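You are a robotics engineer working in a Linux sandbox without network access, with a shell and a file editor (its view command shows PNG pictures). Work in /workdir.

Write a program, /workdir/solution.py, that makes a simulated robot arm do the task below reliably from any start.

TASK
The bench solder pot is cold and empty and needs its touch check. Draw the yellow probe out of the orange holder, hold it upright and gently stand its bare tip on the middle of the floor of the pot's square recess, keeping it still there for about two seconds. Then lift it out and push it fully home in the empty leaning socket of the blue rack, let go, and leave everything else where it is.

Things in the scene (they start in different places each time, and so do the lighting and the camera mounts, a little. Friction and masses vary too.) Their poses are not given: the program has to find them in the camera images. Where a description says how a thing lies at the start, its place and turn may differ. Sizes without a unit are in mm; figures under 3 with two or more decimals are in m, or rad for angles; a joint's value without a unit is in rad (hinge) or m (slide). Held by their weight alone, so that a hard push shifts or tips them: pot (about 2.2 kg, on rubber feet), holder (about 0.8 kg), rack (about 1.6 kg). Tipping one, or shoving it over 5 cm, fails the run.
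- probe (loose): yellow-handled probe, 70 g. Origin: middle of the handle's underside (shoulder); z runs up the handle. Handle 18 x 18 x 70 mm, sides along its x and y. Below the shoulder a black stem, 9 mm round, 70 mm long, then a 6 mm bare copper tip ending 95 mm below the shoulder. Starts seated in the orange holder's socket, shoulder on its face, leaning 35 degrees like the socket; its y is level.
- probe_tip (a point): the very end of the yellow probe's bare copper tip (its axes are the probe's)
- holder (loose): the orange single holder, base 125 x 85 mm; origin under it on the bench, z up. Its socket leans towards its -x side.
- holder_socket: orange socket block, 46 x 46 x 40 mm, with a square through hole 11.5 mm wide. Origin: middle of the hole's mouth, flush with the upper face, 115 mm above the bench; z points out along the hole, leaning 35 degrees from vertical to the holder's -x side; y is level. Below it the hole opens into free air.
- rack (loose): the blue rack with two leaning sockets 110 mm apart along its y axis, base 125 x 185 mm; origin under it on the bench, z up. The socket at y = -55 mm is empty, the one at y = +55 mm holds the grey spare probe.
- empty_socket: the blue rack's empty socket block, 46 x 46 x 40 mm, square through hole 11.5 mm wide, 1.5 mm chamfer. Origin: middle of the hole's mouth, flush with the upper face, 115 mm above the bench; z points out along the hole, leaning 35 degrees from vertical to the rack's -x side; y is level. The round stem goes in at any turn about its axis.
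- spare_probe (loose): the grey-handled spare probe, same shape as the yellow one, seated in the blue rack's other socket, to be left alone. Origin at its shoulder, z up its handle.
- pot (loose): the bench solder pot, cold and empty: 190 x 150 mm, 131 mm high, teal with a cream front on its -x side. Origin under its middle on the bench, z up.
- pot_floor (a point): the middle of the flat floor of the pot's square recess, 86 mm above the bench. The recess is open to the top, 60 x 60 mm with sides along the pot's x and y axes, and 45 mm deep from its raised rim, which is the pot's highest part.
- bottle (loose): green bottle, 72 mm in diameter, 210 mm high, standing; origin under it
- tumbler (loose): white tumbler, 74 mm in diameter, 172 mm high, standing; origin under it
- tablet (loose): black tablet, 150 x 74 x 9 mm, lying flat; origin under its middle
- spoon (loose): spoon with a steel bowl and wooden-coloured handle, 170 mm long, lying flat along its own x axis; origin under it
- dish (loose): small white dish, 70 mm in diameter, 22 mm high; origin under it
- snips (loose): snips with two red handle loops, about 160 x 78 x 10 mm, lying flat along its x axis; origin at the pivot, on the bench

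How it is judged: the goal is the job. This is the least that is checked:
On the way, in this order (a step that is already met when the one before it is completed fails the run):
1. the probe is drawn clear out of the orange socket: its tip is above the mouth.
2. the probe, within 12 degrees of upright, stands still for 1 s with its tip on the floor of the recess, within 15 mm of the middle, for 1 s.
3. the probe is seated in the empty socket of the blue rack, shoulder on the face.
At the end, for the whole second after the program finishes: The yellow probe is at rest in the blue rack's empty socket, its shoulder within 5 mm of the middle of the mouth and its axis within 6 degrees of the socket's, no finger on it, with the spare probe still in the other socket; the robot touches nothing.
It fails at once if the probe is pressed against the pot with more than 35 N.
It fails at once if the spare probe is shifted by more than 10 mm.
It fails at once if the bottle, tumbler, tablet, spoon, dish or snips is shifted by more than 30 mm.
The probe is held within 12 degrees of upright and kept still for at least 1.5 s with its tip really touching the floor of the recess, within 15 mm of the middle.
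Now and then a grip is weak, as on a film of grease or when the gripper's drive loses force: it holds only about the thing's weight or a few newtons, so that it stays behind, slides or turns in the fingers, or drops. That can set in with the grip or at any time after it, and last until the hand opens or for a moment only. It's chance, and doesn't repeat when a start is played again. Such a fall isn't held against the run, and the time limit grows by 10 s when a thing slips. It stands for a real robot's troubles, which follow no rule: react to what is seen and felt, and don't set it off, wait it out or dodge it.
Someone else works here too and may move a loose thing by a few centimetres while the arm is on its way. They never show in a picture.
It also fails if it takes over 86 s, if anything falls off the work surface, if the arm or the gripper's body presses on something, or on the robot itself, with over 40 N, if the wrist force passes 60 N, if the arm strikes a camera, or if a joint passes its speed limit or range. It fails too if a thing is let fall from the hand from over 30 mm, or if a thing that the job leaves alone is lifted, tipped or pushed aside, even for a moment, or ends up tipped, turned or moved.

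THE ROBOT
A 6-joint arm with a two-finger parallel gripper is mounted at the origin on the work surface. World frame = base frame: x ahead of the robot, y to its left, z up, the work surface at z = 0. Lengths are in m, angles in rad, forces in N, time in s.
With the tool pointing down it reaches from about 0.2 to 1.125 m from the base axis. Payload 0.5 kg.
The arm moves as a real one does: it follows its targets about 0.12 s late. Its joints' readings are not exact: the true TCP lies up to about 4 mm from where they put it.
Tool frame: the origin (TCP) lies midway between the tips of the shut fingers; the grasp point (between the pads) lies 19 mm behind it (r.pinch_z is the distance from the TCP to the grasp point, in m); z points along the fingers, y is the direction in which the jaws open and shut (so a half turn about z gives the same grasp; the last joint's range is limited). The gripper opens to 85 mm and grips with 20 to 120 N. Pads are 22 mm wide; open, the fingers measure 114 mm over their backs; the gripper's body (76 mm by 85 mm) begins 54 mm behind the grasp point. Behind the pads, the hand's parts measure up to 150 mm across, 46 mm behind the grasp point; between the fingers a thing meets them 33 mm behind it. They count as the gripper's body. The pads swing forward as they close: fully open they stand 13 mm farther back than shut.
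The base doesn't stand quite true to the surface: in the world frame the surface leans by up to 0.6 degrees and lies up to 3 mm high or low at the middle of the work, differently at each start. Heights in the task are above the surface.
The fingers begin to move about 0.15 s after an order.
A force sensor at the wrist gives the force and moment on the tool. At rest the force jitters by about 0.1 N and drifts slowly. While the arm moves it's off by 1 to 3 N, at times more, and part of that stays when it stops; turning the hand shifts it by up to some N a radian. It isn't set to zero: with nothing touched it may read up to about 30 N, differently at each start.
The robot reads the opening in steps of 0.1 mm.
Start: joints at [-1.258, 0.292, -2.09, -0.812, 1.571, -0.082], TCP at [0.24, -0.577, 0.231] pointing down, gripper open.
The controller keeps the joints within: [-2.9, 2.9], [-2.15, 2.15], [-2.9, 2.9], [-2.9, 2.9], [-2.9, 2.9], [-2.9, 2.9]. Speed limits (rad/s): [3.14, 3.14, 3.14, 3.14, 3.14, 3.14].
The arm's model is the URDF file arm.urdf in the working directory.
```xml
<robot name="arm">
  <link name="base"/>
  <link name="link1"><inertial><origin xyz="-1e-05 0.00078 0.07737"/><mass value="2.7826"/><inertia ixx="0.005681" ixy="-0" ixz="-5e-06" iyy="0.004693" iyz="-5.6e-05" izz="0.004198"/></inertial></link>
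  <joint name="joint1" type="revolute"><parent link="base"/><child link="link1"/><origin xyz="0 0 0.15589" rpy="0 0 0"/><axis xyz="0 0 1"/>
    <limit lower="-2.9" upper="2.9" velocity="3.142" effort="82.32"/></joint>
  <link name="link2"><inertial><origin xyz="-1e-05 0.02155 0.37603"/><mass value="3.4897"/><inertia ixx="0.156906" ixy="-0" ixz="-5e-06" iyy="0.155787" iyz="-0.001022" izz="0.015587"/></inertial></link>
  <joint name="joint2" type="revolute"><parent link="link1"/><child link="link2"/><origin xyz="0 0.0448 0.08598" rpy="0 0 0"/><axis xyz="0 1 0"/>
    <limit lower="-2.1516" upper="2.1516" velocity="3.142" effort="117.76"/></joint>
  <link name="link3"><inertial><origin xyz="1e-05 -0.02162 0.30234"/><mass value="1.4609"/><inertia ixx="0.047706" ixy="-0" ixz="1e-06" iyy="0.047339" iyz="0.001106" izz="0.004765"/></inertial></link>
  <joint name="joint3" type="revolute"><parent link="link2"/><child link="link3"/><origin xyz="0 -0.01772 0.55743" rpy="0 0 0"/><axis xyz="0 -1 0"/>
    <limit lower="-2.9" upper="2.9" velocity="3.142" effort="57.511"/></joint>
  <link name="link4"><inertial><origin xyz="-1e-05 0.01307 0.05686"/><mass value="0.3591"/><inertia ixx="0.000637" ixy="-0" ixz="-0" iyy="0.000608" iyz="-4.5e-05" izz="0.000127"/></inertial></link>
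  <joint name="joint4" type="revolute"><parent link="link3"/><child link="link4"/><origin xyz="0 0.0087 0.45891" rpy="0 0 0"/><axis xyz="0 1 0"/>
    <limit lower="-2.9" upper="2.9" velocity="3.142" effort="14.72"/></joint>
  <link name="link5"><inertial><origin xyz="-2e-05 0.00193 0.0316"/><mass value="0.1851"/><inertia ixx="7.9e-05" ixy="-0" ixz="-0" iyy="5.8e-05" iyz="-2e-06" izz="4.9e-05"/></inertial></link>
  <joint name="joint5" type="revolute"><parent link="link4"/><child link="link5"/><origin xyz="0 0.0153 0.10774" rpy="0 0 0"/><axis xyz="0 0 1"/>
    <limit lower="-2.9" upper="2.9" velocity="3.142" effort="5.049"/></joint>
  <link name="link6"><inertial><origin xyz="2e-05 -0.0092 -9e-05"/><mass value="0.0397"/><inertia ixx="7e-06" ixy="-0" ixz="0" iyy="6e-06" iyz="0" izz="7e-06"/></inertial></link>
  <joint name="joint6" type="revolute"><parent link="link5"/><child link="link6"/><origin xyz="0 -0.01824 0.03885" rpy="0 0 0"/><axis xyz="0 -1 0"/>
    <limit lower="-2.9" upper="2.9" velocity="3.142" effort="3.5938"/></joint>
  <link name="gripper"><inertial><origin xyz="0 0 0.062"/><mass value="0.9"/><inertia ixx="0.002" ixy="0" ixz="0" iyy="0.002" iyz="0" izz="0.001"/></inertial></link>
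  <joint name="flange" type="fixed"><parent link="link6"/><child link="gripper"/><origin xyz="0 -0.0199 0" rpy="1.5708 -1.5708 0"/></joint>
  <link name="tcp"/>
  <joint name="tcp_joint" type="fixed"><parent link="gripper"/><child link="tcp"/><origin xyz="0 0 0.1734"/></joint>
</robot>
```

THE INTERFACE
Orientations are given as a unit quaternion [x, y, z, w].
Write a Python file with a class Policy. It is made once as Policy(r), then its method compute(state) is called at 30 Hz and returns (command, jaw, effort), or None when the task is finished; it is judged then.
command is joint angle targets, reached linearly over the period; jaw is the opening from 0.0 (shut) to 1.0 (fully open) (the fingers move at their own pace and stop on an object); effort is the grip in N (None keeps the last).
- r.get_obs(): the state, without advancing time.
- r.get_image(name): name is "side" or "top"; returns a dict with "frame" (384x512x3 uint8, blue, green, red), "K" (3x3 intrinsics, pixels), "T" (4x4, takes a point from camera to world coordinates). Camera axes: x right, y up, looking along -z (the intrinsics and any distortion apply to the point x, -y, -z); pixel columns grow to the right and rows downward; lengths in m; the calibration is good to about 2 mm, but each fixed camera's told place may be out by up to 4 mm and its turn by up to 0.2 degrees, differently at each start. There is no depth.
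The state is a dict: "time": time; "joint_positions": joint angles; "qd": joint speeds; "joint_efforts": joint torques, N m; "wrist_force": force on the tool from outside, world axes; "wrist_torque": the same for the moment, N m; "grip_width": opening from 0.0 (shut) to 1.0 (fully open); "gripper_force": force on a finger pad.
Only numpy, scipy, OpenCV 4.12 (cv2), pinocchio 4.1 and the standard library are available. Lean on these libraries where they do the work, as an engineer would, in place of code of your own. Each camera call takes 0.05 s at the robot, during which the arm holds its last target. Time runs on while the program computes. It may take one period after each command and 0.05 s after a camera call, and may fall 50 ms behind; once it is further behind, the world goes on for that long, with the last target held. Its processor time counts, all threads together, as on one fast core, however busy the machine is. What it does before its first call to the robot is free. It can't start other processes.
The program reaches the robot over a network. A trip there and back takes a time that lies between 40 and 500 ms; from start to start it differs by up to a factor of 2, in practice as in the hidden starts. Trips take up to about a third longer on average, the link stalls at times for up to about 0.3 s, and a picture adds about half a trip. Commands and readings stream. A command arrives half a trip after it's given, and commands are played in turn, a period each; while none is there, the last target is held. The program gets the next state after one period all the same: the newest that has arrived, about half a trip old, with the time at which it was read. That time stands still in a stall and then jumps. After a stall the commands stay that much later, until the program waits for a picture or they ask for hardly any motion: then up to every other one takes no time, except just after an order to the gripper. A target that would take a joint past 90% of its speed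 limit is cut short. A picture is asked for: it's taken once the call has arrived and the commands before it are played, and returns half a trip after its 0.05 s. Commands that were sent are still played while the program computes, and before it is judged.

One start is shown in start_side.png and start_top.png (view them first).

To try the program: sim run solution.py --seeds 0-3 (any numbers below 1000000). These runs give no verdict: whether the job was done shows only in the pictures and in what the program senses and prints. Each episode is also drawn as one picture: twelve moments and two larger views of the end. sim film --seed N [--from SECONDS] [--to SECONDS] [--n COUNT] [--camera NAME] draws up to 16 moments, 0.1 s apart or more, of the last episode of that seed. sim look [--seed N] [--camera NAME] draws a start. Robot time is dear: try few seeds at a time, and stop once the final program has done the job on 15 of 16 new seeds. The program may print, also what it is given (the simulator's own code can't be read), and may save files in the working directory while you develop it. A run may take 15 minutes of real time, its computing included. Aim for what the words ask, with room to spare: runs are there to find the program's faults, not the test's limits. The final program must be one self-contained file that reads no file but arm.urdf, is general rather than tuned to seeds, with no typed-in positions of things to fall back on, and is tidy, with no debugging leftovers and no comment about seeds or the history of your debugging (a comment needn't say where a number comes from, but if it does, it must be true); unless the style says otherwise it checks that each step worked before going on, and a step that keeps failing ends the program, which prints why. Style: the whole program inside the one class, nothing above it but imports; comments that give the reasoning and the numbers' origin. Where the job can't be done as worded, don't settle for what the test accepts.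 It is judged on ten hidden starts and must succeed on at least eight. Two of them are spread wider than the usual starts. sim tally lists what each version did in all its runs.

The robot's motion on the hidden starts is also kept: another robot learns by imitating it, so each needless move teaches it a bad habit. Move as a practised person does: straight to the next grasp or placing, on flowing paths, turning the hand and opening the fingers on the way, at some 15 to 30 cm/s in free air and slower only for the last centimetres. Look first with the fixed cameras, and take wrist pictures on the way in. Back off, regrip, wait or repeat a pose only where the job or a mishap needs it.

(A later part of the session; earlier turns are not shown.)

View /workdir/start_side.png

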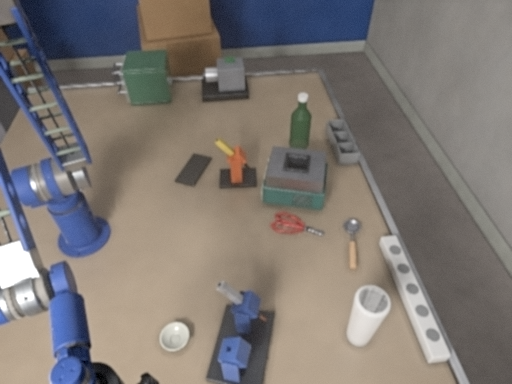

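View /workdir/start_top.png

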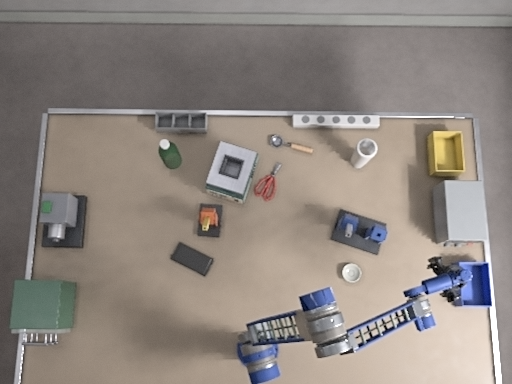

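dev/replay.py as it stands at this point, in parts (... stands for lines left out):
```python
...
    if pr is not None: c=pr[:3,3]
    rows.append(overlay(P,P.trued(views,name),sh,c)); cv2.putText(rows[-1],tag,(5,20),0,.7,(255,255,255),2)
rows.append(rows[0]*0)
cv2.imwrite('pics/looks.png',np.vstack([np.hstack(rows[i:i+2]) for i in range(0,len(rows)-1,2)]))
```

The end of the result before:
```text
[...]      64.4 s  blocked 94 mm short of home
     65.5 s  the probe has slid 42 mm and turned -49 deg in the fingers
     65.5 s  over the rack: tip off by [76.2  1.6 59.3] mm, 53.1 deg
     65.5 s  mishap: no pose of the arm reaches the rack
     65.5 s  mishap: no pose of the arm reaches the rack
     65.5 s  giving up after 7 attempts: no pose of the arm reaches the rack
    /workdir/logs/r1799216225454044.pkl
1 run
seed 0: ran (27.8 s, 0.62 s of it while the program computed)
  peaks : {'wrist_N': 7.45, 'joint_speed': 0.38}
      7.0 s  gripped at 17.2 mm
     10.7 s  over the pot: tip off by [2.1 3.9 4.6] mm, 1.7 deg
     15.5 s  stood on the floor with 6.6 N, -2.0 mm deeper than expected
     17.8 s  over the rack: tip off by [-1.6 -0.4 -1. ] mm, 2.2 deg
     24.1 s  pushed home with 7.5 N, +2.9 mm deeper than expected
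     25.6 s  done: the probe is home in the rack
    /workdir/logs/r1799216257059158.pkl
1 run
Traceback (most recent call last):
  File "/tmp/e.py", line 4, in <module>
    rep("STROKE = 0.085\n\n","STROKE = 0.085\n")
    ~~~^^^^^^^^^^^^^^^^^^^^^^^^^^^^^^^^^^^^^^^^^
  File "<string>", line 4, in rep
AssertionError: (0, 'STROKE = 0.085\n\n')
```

```bash
cd /workdir; sed -i '/^rep("STROKE/d' /tmp/e.py; python /tmp/e.py; grep -n -B2 -A1 "LIMITS =" solution.py; cp $(ls -t pics/film_*_3.png | head -1) pics/f.png; python dev/replay.py logs/r1799216225454044.pkl x > /dev/null; python -c "
import cv2;a=cv2.imread('pics/looks.png');cv2.imwrite('pics/l1.png',a[:480*4]);cv2.imwrite('pics/l2.png',a[480*4:])"
```

View /workdir/pics/f.png

View /workdir/pics/l1.png

View /workdir/pics/l2.png

```text
33-    STROKE = 0.085
34-    
35:    LIMITS = np.array([2.9, 2.15, 2.9, 2.9, 2.9, 2.9]) - 0.1    # the controller's, less a reserve
36-
```

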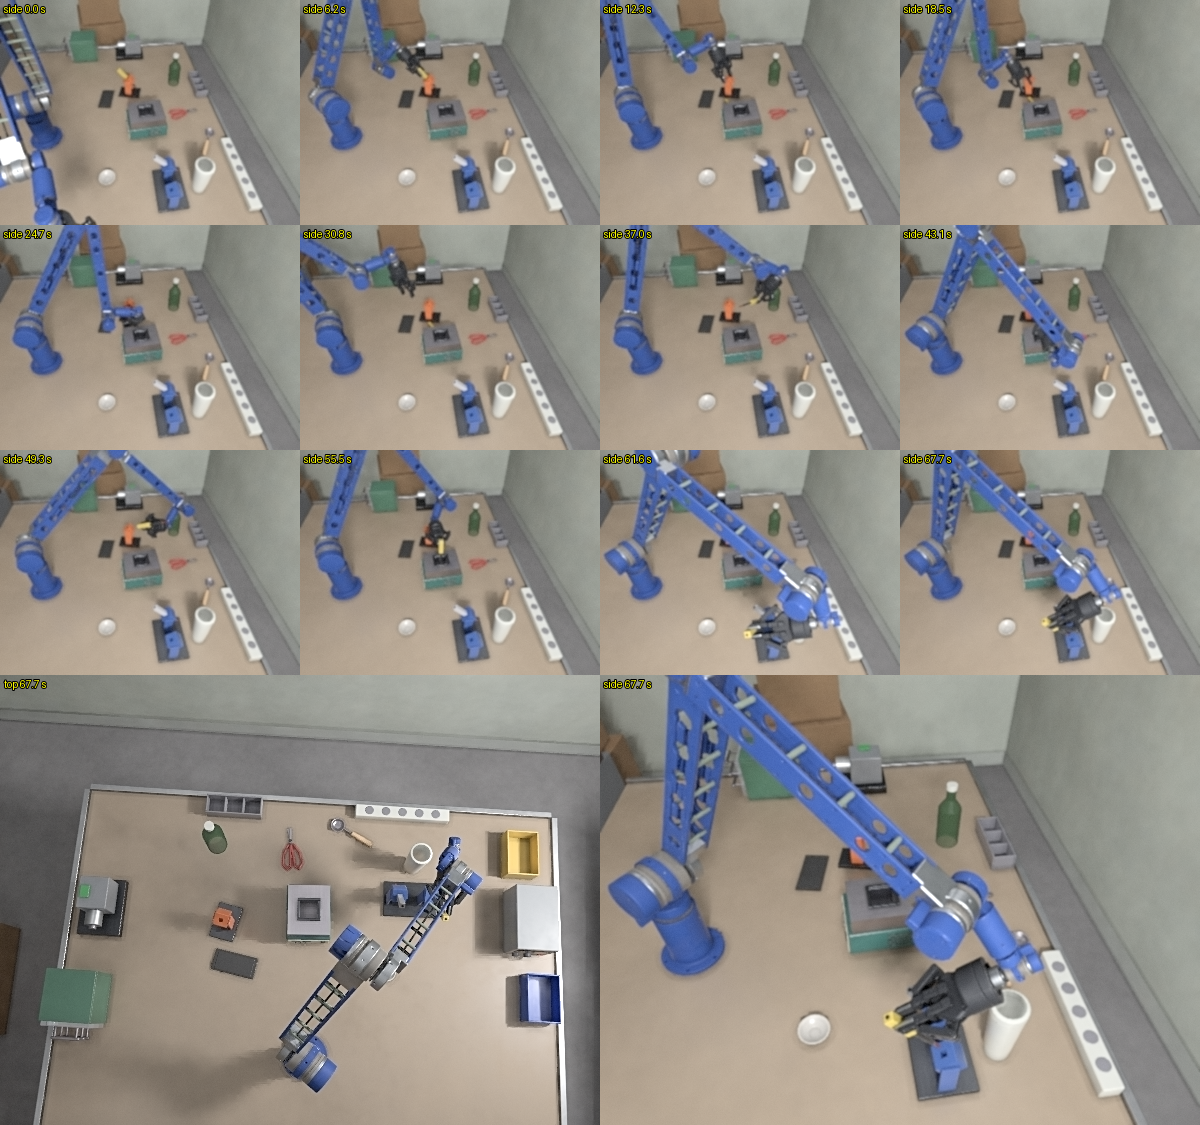

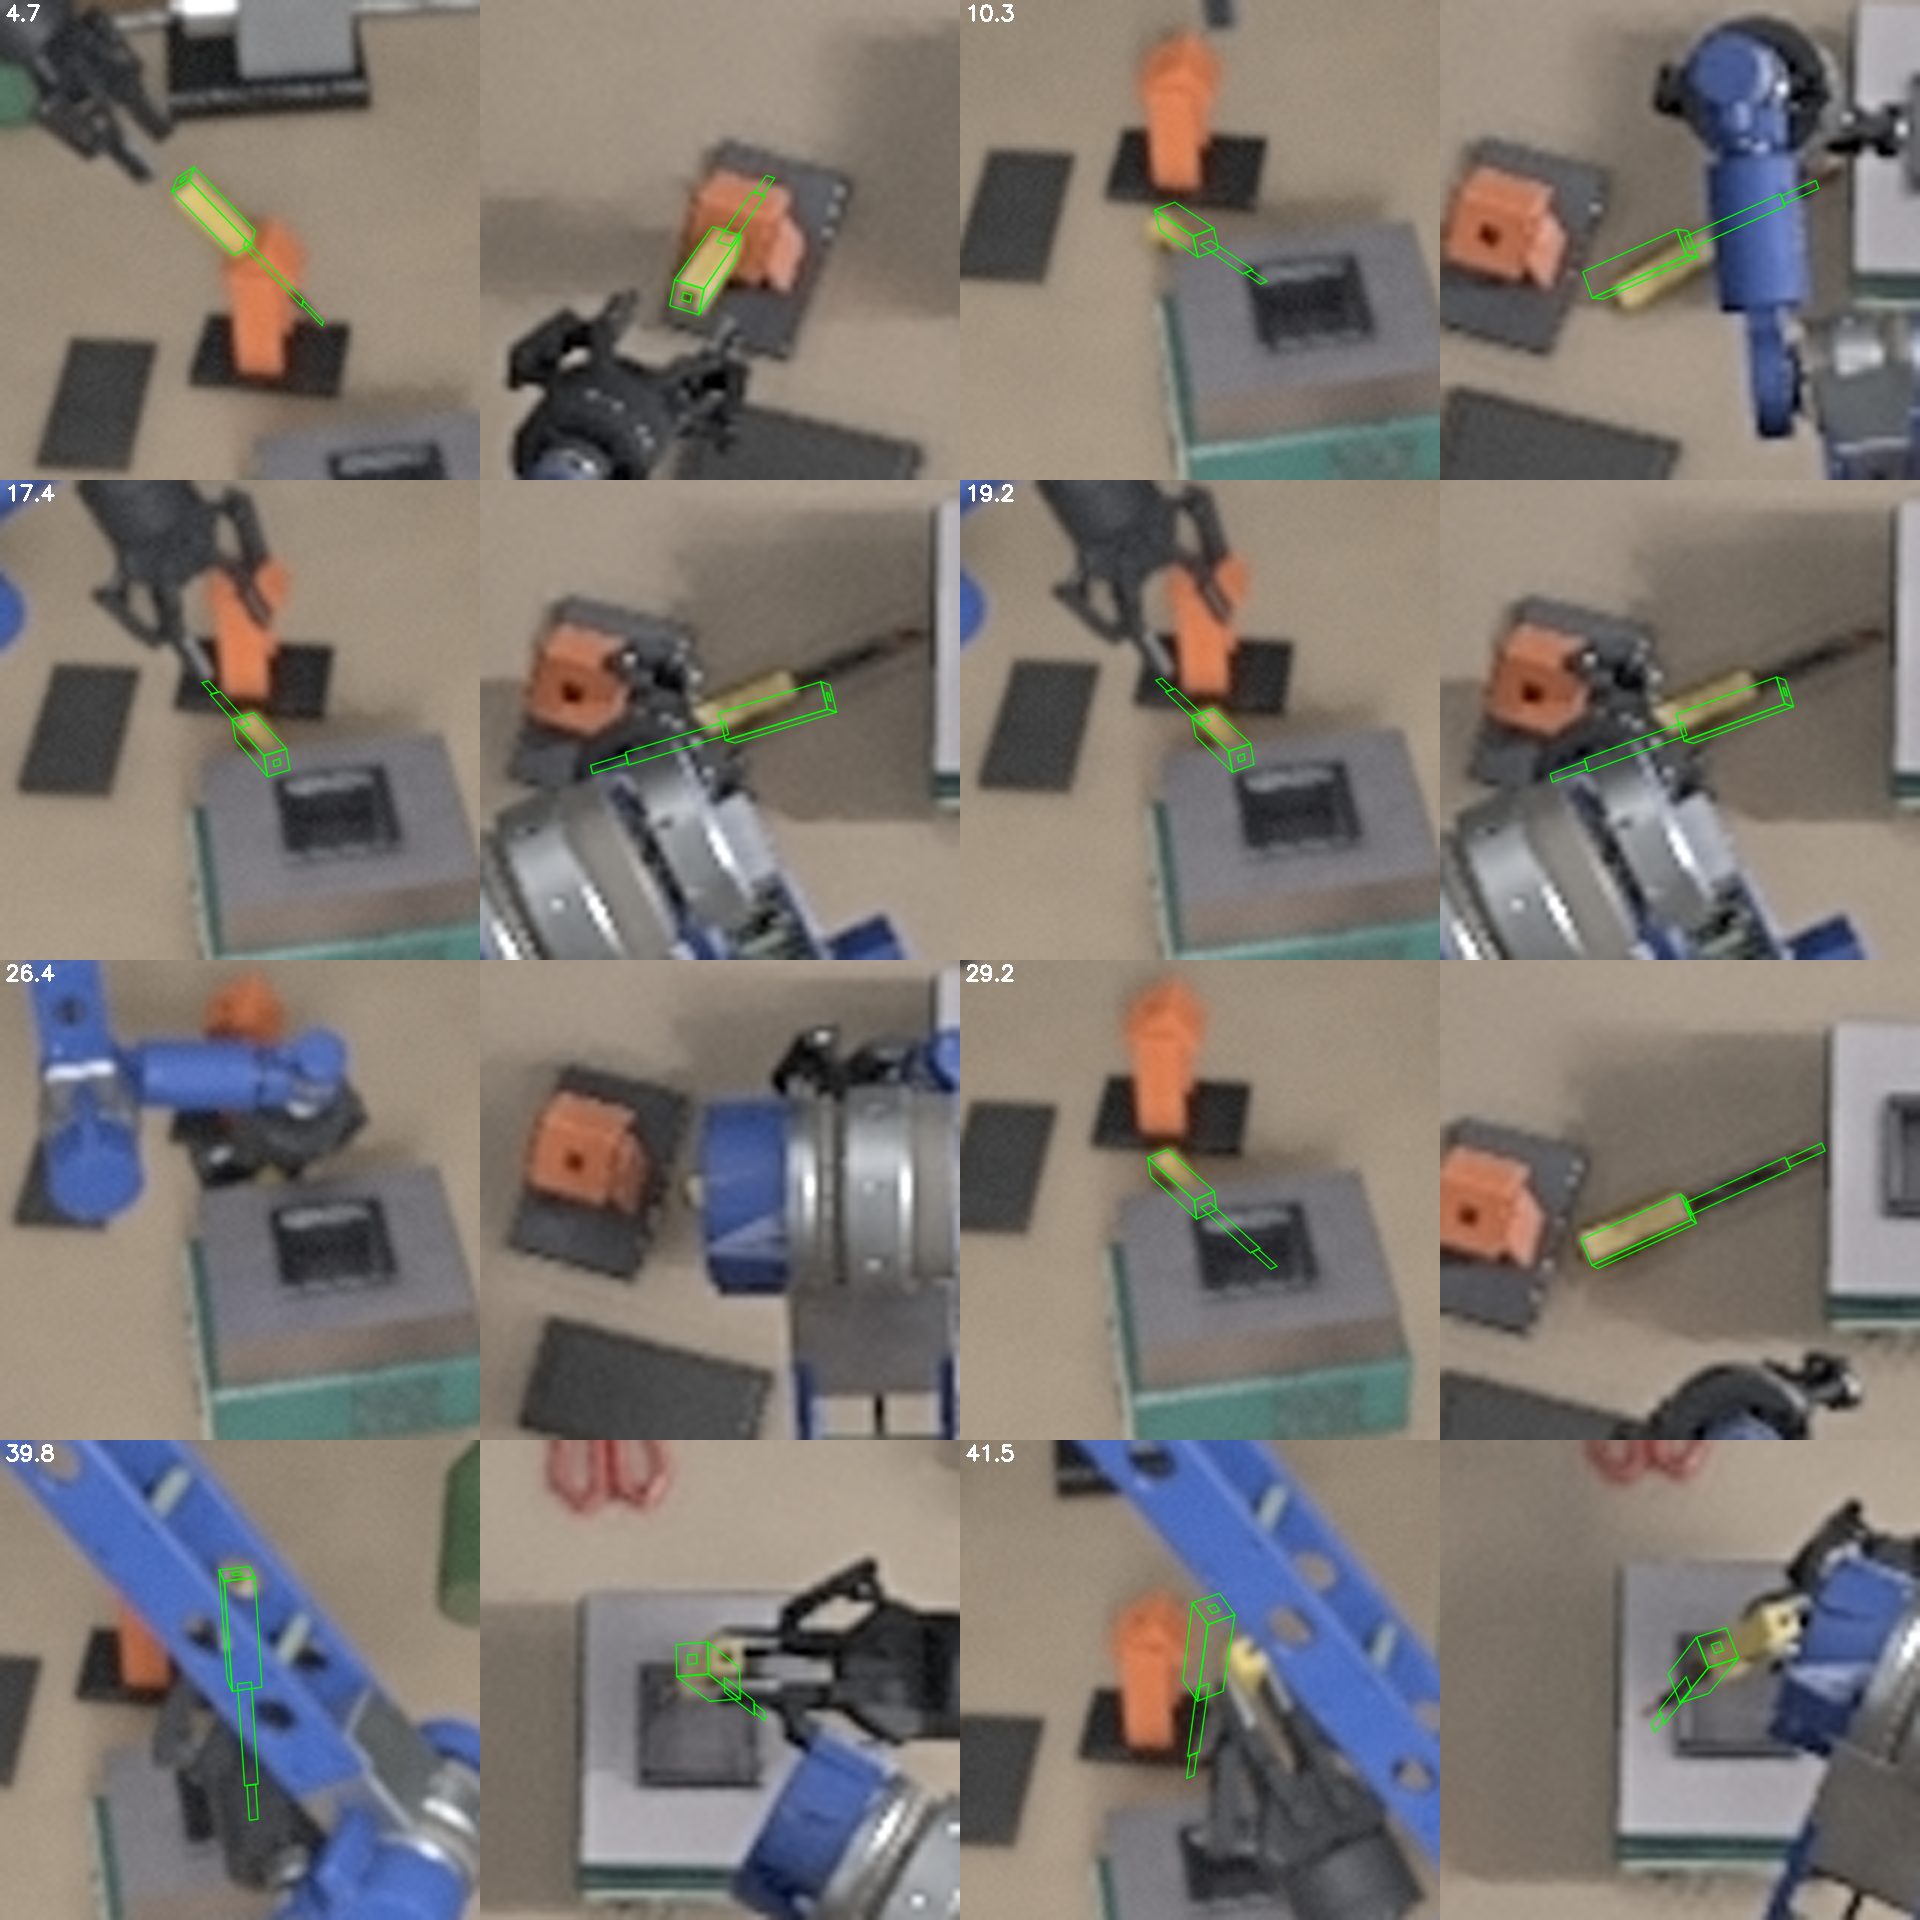

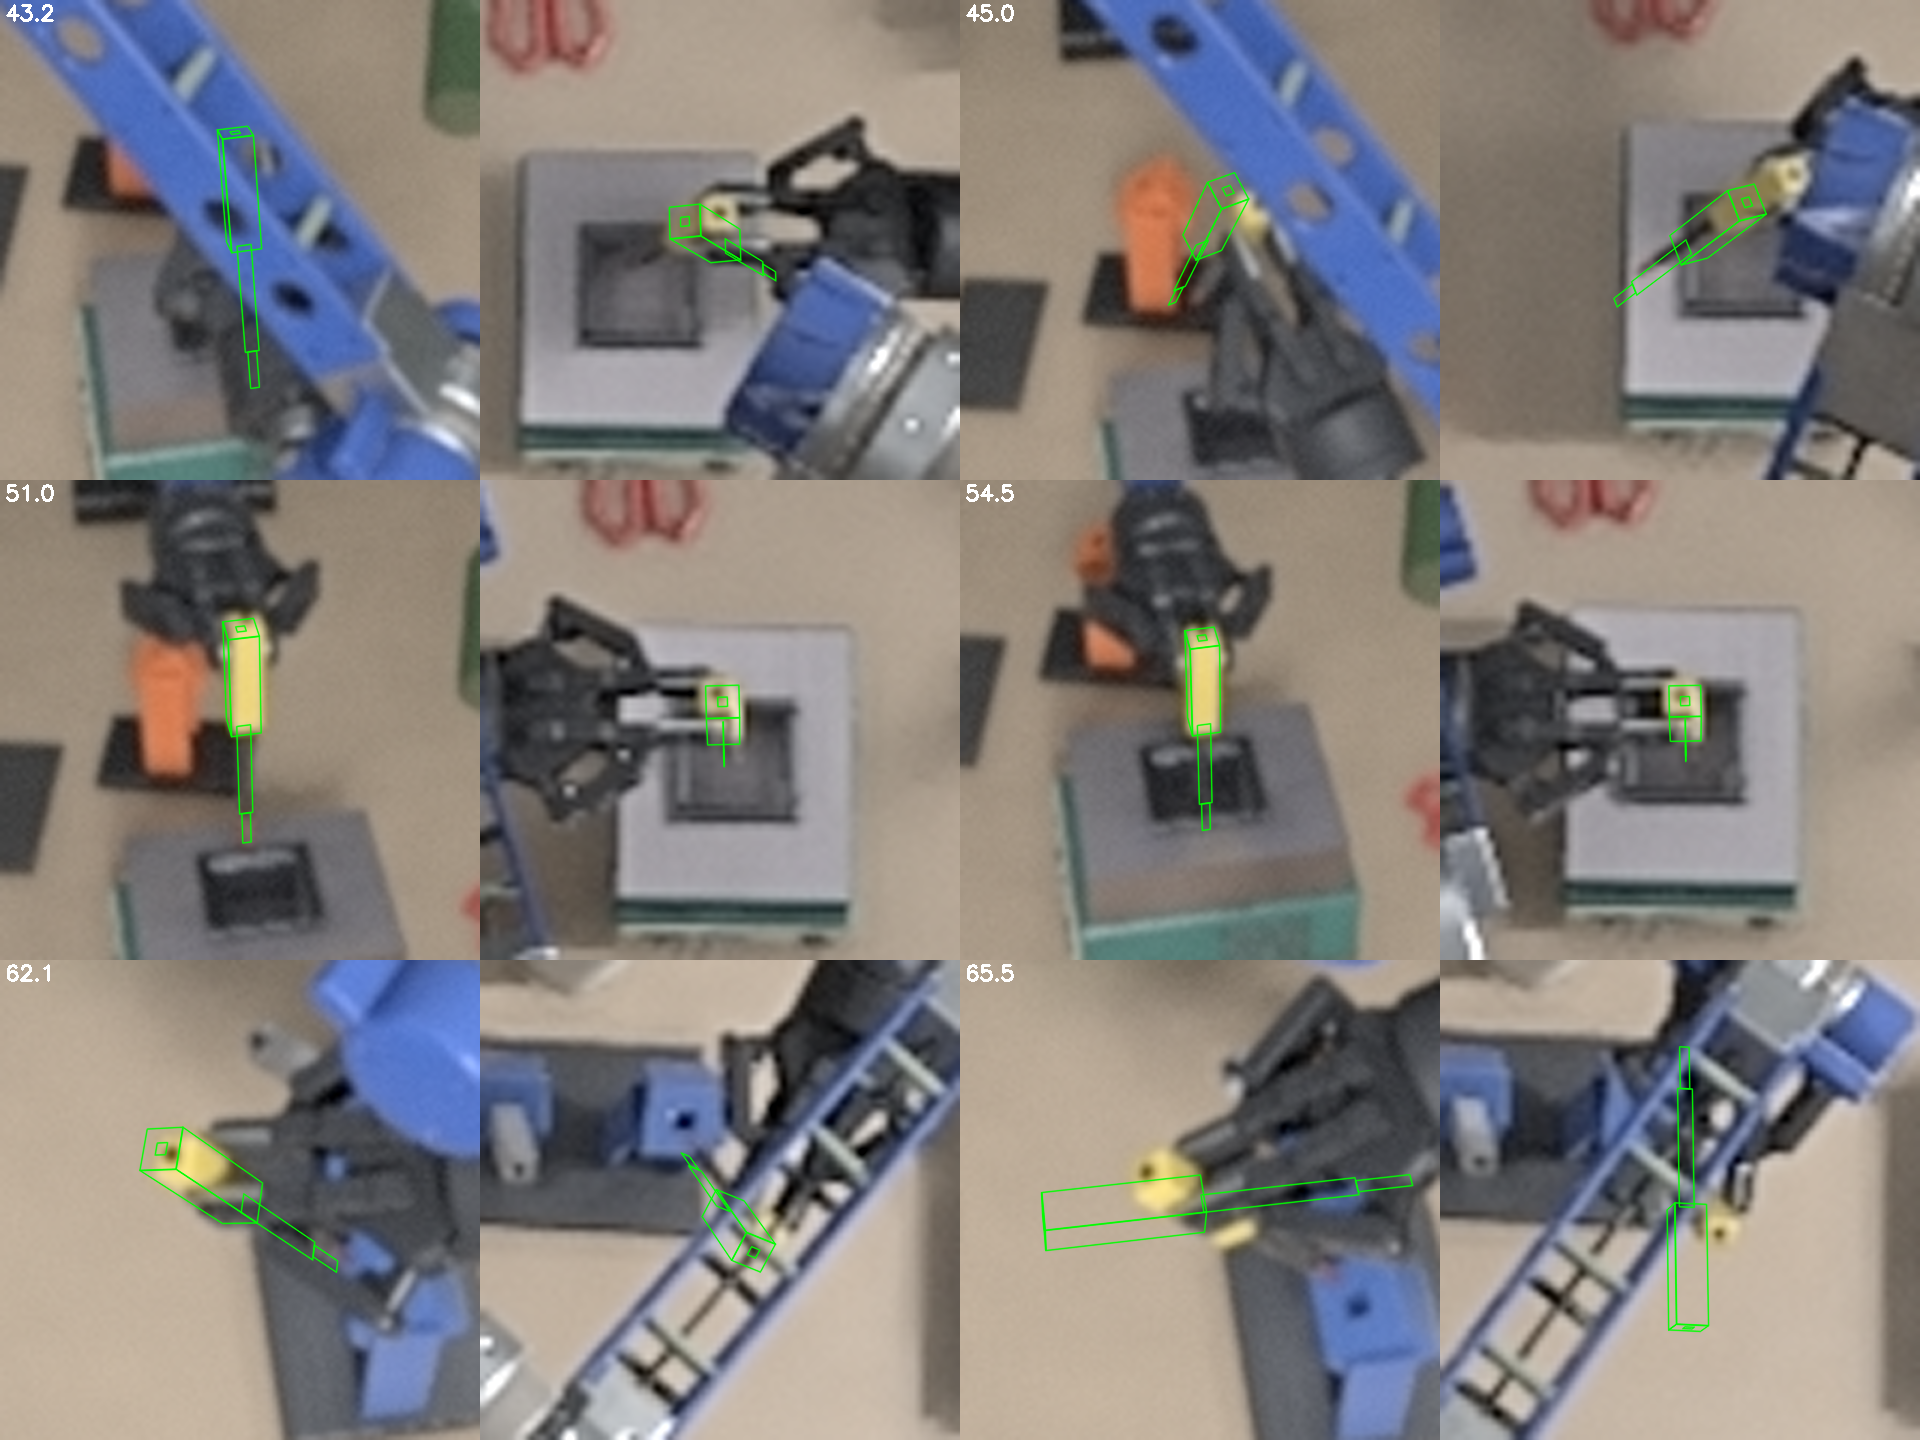

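```bash
cd /workdir; cat > /tmp/e.py <<'E'
exec(open('/workdir/dev/ed.py').read())
rep("    STROKE = 0.085\n    \n","    STROKE = 0.085\n")
between("    def plan_roll(","    def reach(",'''    def free_rolls(self, target, height, grasp, most=180):
        """The turns of the probe about its axis, least first, that free the arm at and above the target."""
        for degrees in sorted(range(-most, most + 1, 20), key=abs):
            roll = self.pose(turn=np.radians(degrees) * self.UP)
            if all(self.is_free(target @ roll @ self.along(z) @ grasp, -0.004) for z in (height, 0)):
                yield roll

    def plan_roll(self, name, target, height):
        """The round stem goes in at any turn: take a small one that leaves it in the cameras' sight."""
        grasp = np.linalg.inv(self.held)
        worth = (1.5, 1.0 if name == "rack" else 0.0)    # an upright hand always blocks the top view

        def cost(roll):
            probe = target @ roll @ self.along(height)
            return abs(self.yaw(roll)) / np.pi - self.in_sight(self.reach(probe @ grasp), probe, (-0.075, -0.03)) @ worth

        roll = min(self.free_rolls(target, height, grasp), key=cost, default=None)
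        if roll is None:
            raise self.Mishap(f"no pose of the arm reaches the {name}")
        return roll

    def in_sight(self, q, probe, heights):
        """For each camera, whether the arm leaves these points on the probe's axis in sight."""
        balls, joints = self.hand_balls()[:, :4], self.joints(q)
        balls = balls[balls[:, 2] < -0.06]
        links = [np.c_[np.linspace(a, b, 9), np.full(9, radius)]
                 for a, b, radius in zip(joints, joints[1:], (0.085, 0.055, 0.035, 0.035))]
        balls = np.vstack([np.c_[self.apply(self.fk(q), balls[:, :3]), balls[:, 3]], *links])
        clear = np.ones(len(self.eyes), bool)
        for point in self.apply(probe, np.outer(heights, self.UP)):
            for k, eye in enumerate(self.eyes):
                sight, to_balls = (eye - point) / np.linalg.norm(eye - point), balls[:, :3] - point
                misses = np.linalg.norm(to_balls - np.outer(np.maximum(to_balls @ sight, 0), sight), axis=1)
                clear[k] &= np.all(misses > balls[:, 3])
        return clear

''')
rep("self.hand_balls()[:, :4]","self.hand_balls()")
rep("self.plan_roll(target, height, grasp, 40 if name else 180) is not None","next(self.free_rolls(target, height, grasp, 40 if name else 180), None) is not None")
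between("            roll = self.plan_roll(target(), h","            probe = target() @ roll","            roll = self.plan_roll(name, target(), height)\n")
rep('''            view["arm"] = self.arm_shape(state["joint_positions"])
''','''            view["q"] = np.array(state["joint_positions"])
            view["arm"] = self.arm_shape(view["q"])
''')
rep('''        for view in views:
            view["colours"]''','''        self.eyes = [view["T"][:3, 3] for view in views]
        for view in views:
            view["colours"]''')
rep("self.state = self.q = self.tare = None","self.state = self.q = self.tare = self.eyes = None")
between("        views = [view for view in self.trued(views, name)\n","        errors = np.array([0.004",'''        clear = self.in_sight(views[-1]["q"], hand @ self.grasped, (-0.075, -0.03))
        views = [view for view, in_sight in zip(self.trued(views, name), clear) if in_sight]
''')
rep('''        self.open_marks = [("open", spots([0], [0], np.arange(-90, 0, 15)), 1)]\n''','')
rep('''        maps["open"] = 1 - hidden.astype(np.float32)
''','''        hidden |= self.outline(view, self.put(view["hand"], self.finger_shape(view["opening"], 3)))
''')
rep('* maps["open"] * maps["not yellow"]','* (1 - hidden) * maps["not yellow"]')
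between('''        hidden = np.zeros(frame.shape''',"        for plane in maps.values():",'''        hidden = self.outline(view, view["arm"])
''')
rep('''    @staticmethod
    def grid(''','''    def outline(self, view, shape):
        mask = np.zeros(view["frame"].shape[:2], np.uint8)
        for quad in self.project(view, np.array([points[:4] for _, points in shape])):
            cv2.fillConvexPoly(mask, np.round(quad).astype(np.int32), 1)
        return mask

    @staticmethod
    def grid(''')
rep("slipped = slip_score > score + 0.1","slipped = slip_score > max(score + 0.1, 0.35)")
# the holder is followed without its probe
rep('''        def rate(p):
            return self.score(views, self.marks[name], self''','''        def rate(p):
            return self.score(views, self.marks[name], self''')
rep('''            found = ''' if False else '''        found = {name: self.search(views, name) for name in self.marks}
''','''        found = {name: self.search(views, name) for name in self.marks}
''')
rep('''[("orange", block(0), 2), ("yellow", handle(0), 2),
                       ("dark", ring(55, 35, 8), 1), ("bench", ring(72, 52, 0), 1)],''','''[("orange", block(0), 3), ("dark", ring(55, 35, 8), 1.5), ("bench", ring(72, 52, 0), 1.5)],''')
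between("    def hunt(","    # ------------------------------------------------------------------ where",'''    def hunt(self):
        """Find a probe that got away, moving the arm out of the cameras' way if need be."""
        self.jaw = self.JAW_OPEN
        yield from self.wait(0.6)    # a fall from 0.25 m and its bounces
        here = self.fk(self.q)
        azimuth = np.arctan2(here[1, 3], here[0, 3])
        away = -0.6 if azimuth > 0 else 0.6
        for swing in (None, 0.0, away, -away):
            if swing is not None:
                aside = self.pose(turn=(azimuth + swing) * self.UP) @ self.pose((0.33, 0, 0.3), (0, np.pi - 0.3, 0))
                options = [aside, aside @ self.pose(turn=np.pi * self.UP)]
                yield from self.travel(min(options, key=lambda T: self.effort(self.reach(T))), self.UP)
            views = yield from self.pause_and_look()
            for name in self.split:
                self.relocate(views, name, views_are_poor=True)
            probe = self.find_probe(views)
            if probe is None:
                continue
            clear = self.in_sight(views[-1]["q"], probe, np.arange(-0.08, 0.1, 0.02))
            if self.socket_around(probe)[0] or clear.all() or swing and clear[1]:
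                self.say(f"probe found at {self.describe(probe)}")
                return probe
        raise self.Mishap("the probe is not to be seen")

''')
rep('''    def find_probe(self, views, both=False):''','''    def find_probe(self, views):''')
rep('''yellow spot. With `both`,
        it must show in both views.''','''yellow spot.''')
between("        seen = self.score(views, self.handle_marks, poses(p[None]))","    def beside_loose_probe(",'''        if self.score(views, self.handle_marks, poses(p[None])).max() < 0.55:
            return None
        doubts = (0.01, 0.01, 0.006, 0.2, 0.15)
        if p[2] < 0.045 and p[4] < -1.2:
            # That low it lies on the bench or on something flat, whatever a half-hidden view suggests.
            p[:3], p[4] = self.on_sight_line(views[1], self.project(views[1], p[:3]), 0.009), -np.pi / 2
            p, _ = self.climb(lambda p: rate(p, views[1:]), np.array([p, p + (0, 0, 0, np.pi, 0)]),
                              (0.008, 0.008, 0, 0.15, 0), (2, 6, 3, 2))
            doubts = (0.01, 0.01, 0.001, 0.2, 0.01)
        trued = self.trued(views, min(self.split, key=lambda name: np.linalg.norm(self.at[name][:2, 3] - p[:2])))
        p = self.fit(trued, self.shapes["probe"], self.beside_loose_probe(trued), lambda p, k: poses(p[None])[0], p,
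                     (0.0015, 0.0015, 0.0015, 0.03, 0.03), doubts)
        return poses(p[None])[0]

''')
rep('''        def rate(p):
            T = poses(p)''','''        def rate(p, views=views):
            T = poses(p)''')
rep("around = self.grid(*[(-step, 0, step) for step in steps])","around = self.grid(*[np.unique((-step, 0, step)) for step in steps])")
rep("self.along(-0.025), -hand[:3, 2], run_in=0.02)","self.along(-0.03), -hand[:3, 2], run_in=0.02)")
rep("[(-0.005, 1, 0.008)], 0.005)","[(-0.01, 1, 0.012)], 0.014)")
rep('''                        self.say("done: the probe has slid home in the rack")
''','''                        yield from self.slide(self.fk(self.q) @ self.along(-0.05), self.CRUISE)
                        self.say("done: the probe has slid home in the rack")
''')
rep('''            if self.force()[2] > 1.0:
                self.say(f"stood''','''            if self.grip_is_weak():
                # Lifted now, it would stay behind and topple. Pressed on, it slides up to the palm,
                # which pins it against the floor while the fingers take a fresh hold.
                self.say("the grip went weak; gripping afresh")
                yield from self.feed(hand, -self.UP, gates, depth + self.palm_gap() + 0.003, least=5.0)
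                yield from self.regrip(self.fk(self.q))
            elif self.force()[2] > 1.0:
                self.say(f"stood''')
rep('''self.state["gripper_force"] < self.GRIP / 4:
                yield from self.regrip''','''self.grip_is_weak():
                yield from self.regrip''')
rep('''    def check_grip(self):''','''    def grip_is_weak(self):
        return self.state["gripper_force"] < self.GRIP / 4

    def check_grip(self):''')
rep("def feed(self, goal, axis, gates, reach):","def feed(self, goal, axis, gates, reach, least=2.0):")
rep("resistance > 2.0:    #","resistance > least:    #")
rep("until something steadily resists.","until something resists with `least` N.")
rep('''                if pressed > 11:
                    s += 0.002 * self.DT
''','''                if pressed > 11:
                    s += 0.004 * self.DT
''')
rep('''                    s += v * self.DT
                if depth > reach:
                    return depth, False
''','''                    s += v * self.DT
            if depth > reach:
                return depth, False
''')
rep('''        """Let the probe back into its socket, return to `hand` and close on it again."""
        self.held, self.jaw = None, 0.034
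        yield from self.slide(hand)
        yield from self.wait(0.3)
        yield from self.close()
        self.held = self.grasped
''','''        """Open on a probe that is supported, go to `hand` and close on it again."""
        held, self.held, self.jaw = self.held, None, 0.030
        yield from self.slide(hand)
        yield from self.wait(0.2)
        yield from self.close()
        self.held = held
''')
rep('''            if tick == 10:
                self.zero_force()
            if tick > 10:
''','''            if tick == 10 and centre:
                self.zero_force()
            if tick > 10 and centre:
''')
rep('''    def close(self):
        """Close without a knock, letting the handle draw the hand to its middle."""''','''    def close(self, centre=True):
        """Close without a knock; with `centre`, the handle may draw the hand to its middle."""''')
rep('''        yield from self.close()
        self.held = held''','''        yield from self.close(centre=False)
        self.held = held''')
rep('''if self.jaw == 0 and (self.state["gripper_force"] > 0.5 * self.GRIP or tick > 45):''','''if self.jaw == 0 and tick > 12 and (not self.grip_is_weak() or tick > 45):''')
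save()
E
python /tmp/e.py; export OMP_NUM_THREADS=1 OPENBLAS_NUM_THREADS=1; python dev/replay.py logs/r1799216225454044.pkl x | grep -v lag; python -c "
import cv2;a=cv2.imread('pics/looks.png');cv2.imwrite('pics/l1.png',a[:480*3])"; python dev/off.py | cut -c1-120; python dev/held.py 0 | cut -c1-150 | head -44
```

View /workdir/pics/l1.png

```text
  found ('holder', np.float64(0.004203073408614463))
  found (None, None)
 18.2 s  the holder is now at [436.8 300.9   0. ] mm, turned -12.9 deg
  found (None, None)
 19.7 s  the holder is now at [437.1 299.9   0. ] mm, turned -13.0 deg
  found (None, None)
 26.9 s  the holder is now at [438.8 300.    0. ] mm, turned -11.6 deg
  found None
  found (None, None)
 40.4 s  the probe has slid -14 mm and turned 28 deg in the fingers
  held [-48.6   0.  -15.2] [-31.    6.9  -6.5] [55.8 -0. ]
 42.1 s  the probe has slid 21 mm and turned 21 deg in the fingers
  held [-46.5   2.3 -27.4] [-49.4  -3.5  10.7] [56.4 -0.1]
 43.7 s  the probe has slid -19 mm and turned 10 deg in the fingers
  held [-54.   -2.3   9.1] [-41.6   3.3  -0.3] [56.8  0. ]
 45.6 s  the probe has slid 12 mm and turned 31 deg in the fingers
  held [-52.5   1.  -35. ] [-62.7  -2.8   6.5] [57.1 -0. ]
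  held [-62.4  -4.6   5.6] [-42.3   1.   -0.9] [57.1 -0. ]
 55.1 s  the probe has slid 8 mm and turned 14 deg in the fingers
  held [-43.2   1.8  -2.1] [-32.2   3.8  15.9] [56.6 -0. ]
  held [-43.2   1.8  -2.1] [-44.4   1.5   2.3] [57.2  0. ]
 66.1 s  the held probe is hidden; going by where it was
  held [-44.    0.4   2.3] [-44.    0.4   2.3] [57.3  0. ]
0 0.19 [ 432.2  326.7   -3.4    4.2  -14.8  576.9 -286.1    1.5    4.3  -13.2  455.8  114.6   15.3    4.2  -16.7] 0.1 [(
1 0.18 [ 401.1  272.5    9.4   -7.1    2.7  515.  -186.5  -19.8   -4.6    0.   668.4  -27.2  -16.7   -4.    -1.8] 0.1 [(
2 0.19 [ 550.8  405.7  -17.4   -0.2    4.7  599.7 -272.6   10.2    2.9    3.7  605.9  -15.9   -0.1    2.2    3.4] 0.1 [(
3 0.19 [ 513.4  180.9   -3.9    0.2    3.4  515.3 -392.4    9.8    2.3   -3.3  614.1 -116.9  -14.3    2.4   -1.5] 0.1 [(
4 0.18 [ 436.7  296.   -13.7    1.2   -4.4  558.1 -340.9    0.9   -0.5    0.4  501.3    7.3    3.     1.3   -2.7] 0.2 [(
5 0.18 [ 584.7  369.3  -17.7   -4.9    3.9  628.2 -246.2  -13.7   -3.7    0.5  466.5   13.5  -13.8   -1.3   -0.8] 0.1 [(
6 0.19 [ 547.4  175.5   13.9   -3.8    5.8  400.5 -274.7   -8.3   -2.     1.4  519.6  -60.2   -9.2   -1.4    3. ] 0.1 [(
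7 0.18 [ 547.  -241.1   -5.4   -1.6   -3.5  502.1  174.3   -9.5   -1.7   -5.3  532.2  -60.9    9.5   -0.3   -5.2] 0.1 [(
8 0.16 [ 613.6 -159.9   -7.4    1.5    7.5  527.6  349.    13.9    3.6    8.   499.    73.    -4.3    3.7    8.1] 0.2 [(
9 0.16 [ 441.1 -185.3   17.2   -8.2    1.8  536.8  206.2  -17.2  -10.1   -1.1  618.5  -14.8    9.5   -7.9   -1.1] 0.1 [(
10 0.17 [ 404.8 -360.9   13.6   -0.3    5.7  620.6  217.2    2.7   -1.6   10.   512.   -47.1   -9.1    0.4    6.2] 0.6 [
11 0.17 [ 517.3 -363.9  -14.9    6.7    0.4  420.2  367.7    0.6    6.9   -0.7  608.8   21.   -16.     8.2   -2.1] 0.1 [
12 0.17 [ 464.1  407.8  -15.1   -8.9   -2.6  482.9 -219.6    1.8   -5.     0.3  535.5   18.5  -10.9   -4.5    0.5] 0.1 [
13 0.16 [ 541.3 -295.4    1.1   -7.1    1.   575.5  235.1   -2.5   -8.1    0.7  641.   -20.1   14.9   -6.6   -1.6] 0.1 [
logs/r1799215190933203.pkl
   10.0 pot z0.283 held [ 1.8 -4.6 22.9] [-0.5  0.1] tip [  2.6  -4.7 117.8] 1 0.52 0.53 0.03 [1.2 0.9 3.3 3.2 7.8 2.6]
   17.1 rack z0.231 held [ 0.6 -5.2 23.6] [-0.4 -0.4] tip [  1.4  -4.7 118.6] 2 0.55 0.56 0.06 [0.1 0.1 0.1 0.1 0.1 0.2]
logs/r1799215382018368.pkl
   9.9 pot z0.283 held [-3.   0.3 27.8] [-0.9 -0.2] tip [ -1.5   0.6 122.8] 1 0.62 0.65 0.04 [3.5 3.6 0.9 3.4 3.4 1.1]
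   11.1 pot z0.299 held [-2.2  1.5 29. ] [-0.8 -0.1] tip [ -0.9   1.7 124. ] 1 0.65 0.68 0.03 [2.1 0.6 0.8 4.2 2.7 1. ]
   20.8 rack z0.253 held [-1.  -0.4 26.9] [-1.3  0.5] tip [  1.1  -1.2 121.9] 2 0.61 0.61 0.05 [0.1 0.1 0.1 0.1 0.8 0.2]
logs/r1799215385387704.pkl
   11.0 pot z0.283 held [ 2.2  0.2 26.5] [-0.  -0.1] tip [  2.2   0.3 121.5] 1 0.57 0.59 0.03 [1.3 1.2 0.5 1.3 1.3 5.2]
   17.8 rack z0.235 held [-0.1 -0.6 28.2] [-0.1  0.4] tip [  0.   -1.3 123.2] 2 0.51 0.51 0.09 [0.3 0.2 0.2 0.2 0.4 0.4]
logs/r1799215413787596.pkl
   14.9 pot z0.283 held [ 5.  -3.8 25.2] [0.4 0. ] tip [  4.4  -3.9 120.2] 1 0.62 0.64 0.03 [4.4 4.1 1.8 5.  2.6 3.4]
   21.6 pot z0.298 held [ 4.2 -2.6 25.4] [-2.3  0.1] tip [  7.9  -2.7 120.3] 1 0.61 0.64 0.03 [1.  4.7 2.2 0.3 0.3 0.2]
   22.9 pot z0.298 held [ 5.3 -2.1 26.8] [1. 0.] tip [  3.5  -2.1 121.7] 1 0.57 0.60 0.04 [3.5 1.4 0.7 1.1 4.6 1.2]
   34.1 rack z0.252 held [ 2.3 -2.8 28.4] [-1.6  0.6] tip [  4.9  -3.8 123.4] 1 0.68 0.71 0.03 [0.6 0.3 1.3 4.7 0.3 4.1]
   35.5 rack z0.259 held [ 1.6 -3.9 31.3] [-1.1  0.3] tip [  3.4  -4.5 126.3] 2 0.54 0.55 0.08 [0.7 0.8 1.4 0.5 0.7 2.6]
   36.8 rack z0.244 held [ 1.7 -3.  30. ] [-1.   0.6] tip [  3.4  -4.1 125. ] 2 0.46 0.48 0.08 [3.1 0.2 0.5 0.8 9.1 2.4]
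   39.8 rack z0.238 held [ 3.9 -1.6 27.8] [-1.7  0.2] tip [  6.6  -2.  122.7] 1 0.59 0.61 0.04 [1.6 0.5 0.7 7.  3.2 5.6]
   41.4 rack z0.246 held [ 1.  -2.9 30.7] [-0.6  0.1] tip [  2.   -3.  125.7] 2 0.59 0.60 0.07 [0.2 0.2 0.7 0.3 0.4 0.1]
   42.9 rack z0.242 held [ 2.  -2.4 30.1] [-0.5  0.2] tip [  2.9  -2.7 125.1] 2 0.50 0.52 0.08 [  0.2   0.4   0.6   2.  127.8   0.5]
logs/r1799215435285713.pkl
   10.5 pot z0.283 held [-2.  -1.7 26.4] [-0.2  0.1] tip [ -1.6  -1.8 121.4] 1 0.62 0.63 0.03 [5.7 0.7 2.5 0.3 1.  5.7]
   11.8 pot z0.293 held [-1.9  2.3 25.7] [-0.8 -0.4] tip [ -0.5   3.  120.7] 1 0.59 0.61 0.03 [0.2 0.4 5.1 4.9 1.9 3.8]
logs/r1799215794423446.pkl
   10.4 pot z0.283 held [-2.3 -0.3 23.9] [ 0.3 -0.4] tip [ -2.8   0.3 118.9] 1 0.62 0.63 0.03 [1.6 1.4 1.6 1.2 4.9 1. ]
   18.6 rack z0.238 held [-2.8  0.7 26. ] [-1.2  0.1] tip [ -0.7   0.6 121. ] 2 0.47 0.48 0.06 [ 0.4  0.4  0.6  3.4 79.5  1.8]
logs/r1799215795473745.pkl
   10.6 pot z0.283 held [ 1.6 -6.5 21.4] [-0.2 -0. ] tip [  1.9  -6.5 116.4] 1 0.64 0.64 0.03 [ 0.3  4.2  3.2  9.8  3.6 11.1]
   18.1 rack z0.234 held [ 2.  -3.  23.5] [-0.6  0.3] tip [  3.   -3.4 118.5] 2 0.48 0.49 0.08 [  0.4   0.5   0.5 118.    1.5   9.5]
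logs/r1799215825500259.pkl
   8.7 pot z0.283 held [ 3.1 -0.3 26.5] [-0.1 -0. ] tip [  3.3  -0.2 121.5] 1 0.40 0.44 0.03 [ 0.5  5.5  3.  16.   1.9  2.1]
   15.9 rack z0.237 held [ 1.3  0.1 25.6] [-0.6 -0. ] tip [  2.3   0.1 120.6] 2 0.48 0.49 0.07 [0.3 0.3 0.8 1.2 0.4 3.2]
logs/r1799215828176184.pkl
   9.8 pot z0.283 held [ 2.2 -1.7 25. ] [-0.9 -0.1] tip [  3.6  -1.6 119.9] 1 0.53 0.54 0.03 [0.2 1.2 1.4 1.1 0.8 3.1]
   17.9 rack z0.237 held [ 1.4  0.6 24. ] [-1.6 -0.1] tip [  4.1   0.8 119. ] 2 0.64 0.65 0.06 [0.2 0.6 0.4 1.2 0.4 0.5]
logs/r1799215882180658.pkl
logs/r1799216225454044.pkl
   39.8 pot z0.292 held [-31.    6.9  -6.5] [55.8 -0. ] tip [-123.6    6.9   14.8] 1 0.31 0.42 0.03 [ 4.5  0.7  2.5  2.7 34.4  8.3]
   41.5 pot z0.295 held [-49.4  -3.5  10.7] [56.4 -0.1] tip [-142.9   -3.4   -6. ] 2 0.27 0.55 0.06 [ 0.8  4.4  2.4 12.3  1.8 12. ]
   43.2 pot z0.290 held [-41.6   3.3  -0.3] [56.8  0. ] tip [-135.9    3.3  -12.2] 1 0.27 0.37 0.03 [ 9.4  3.9  6.6 12.1  7.7  8.3]
   45.0 pot z0.304 held [-62.7  -2.8   6.5] [57.1 -0. ] tip [-157.4   -2.7   -0.8] 2 0.25 0.55 0.06 [26.9 15.1  1.1 16.  25.8 26.1]
   51.0 pot z0.302 held [-42.3   1.   -0.9] [57.1 -0. ] tip [-137.     1.1   -9.1] 2 0.32 0.41 0.06 [ 1.6  3.9  2.3 18.  36.6  2.9]
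   54.5 pot z0.222 held [-32.2   3.8  15.9] [56.6 -0. ] tip [-126.1    3.8   30.4] 2 0.36 0.50 0.07 [ 0.2  1.2  1.3  3.1  1.6 20. ]
   62.1 rack z0.249 held [-44.4   1.5   2.3] [57.2  0. ] tip [-139.3    1.5   -1.7] 1 0.38 0.42 0.06 [ 6.2  5.7  1.9 42.9 16.9 70.3]
```

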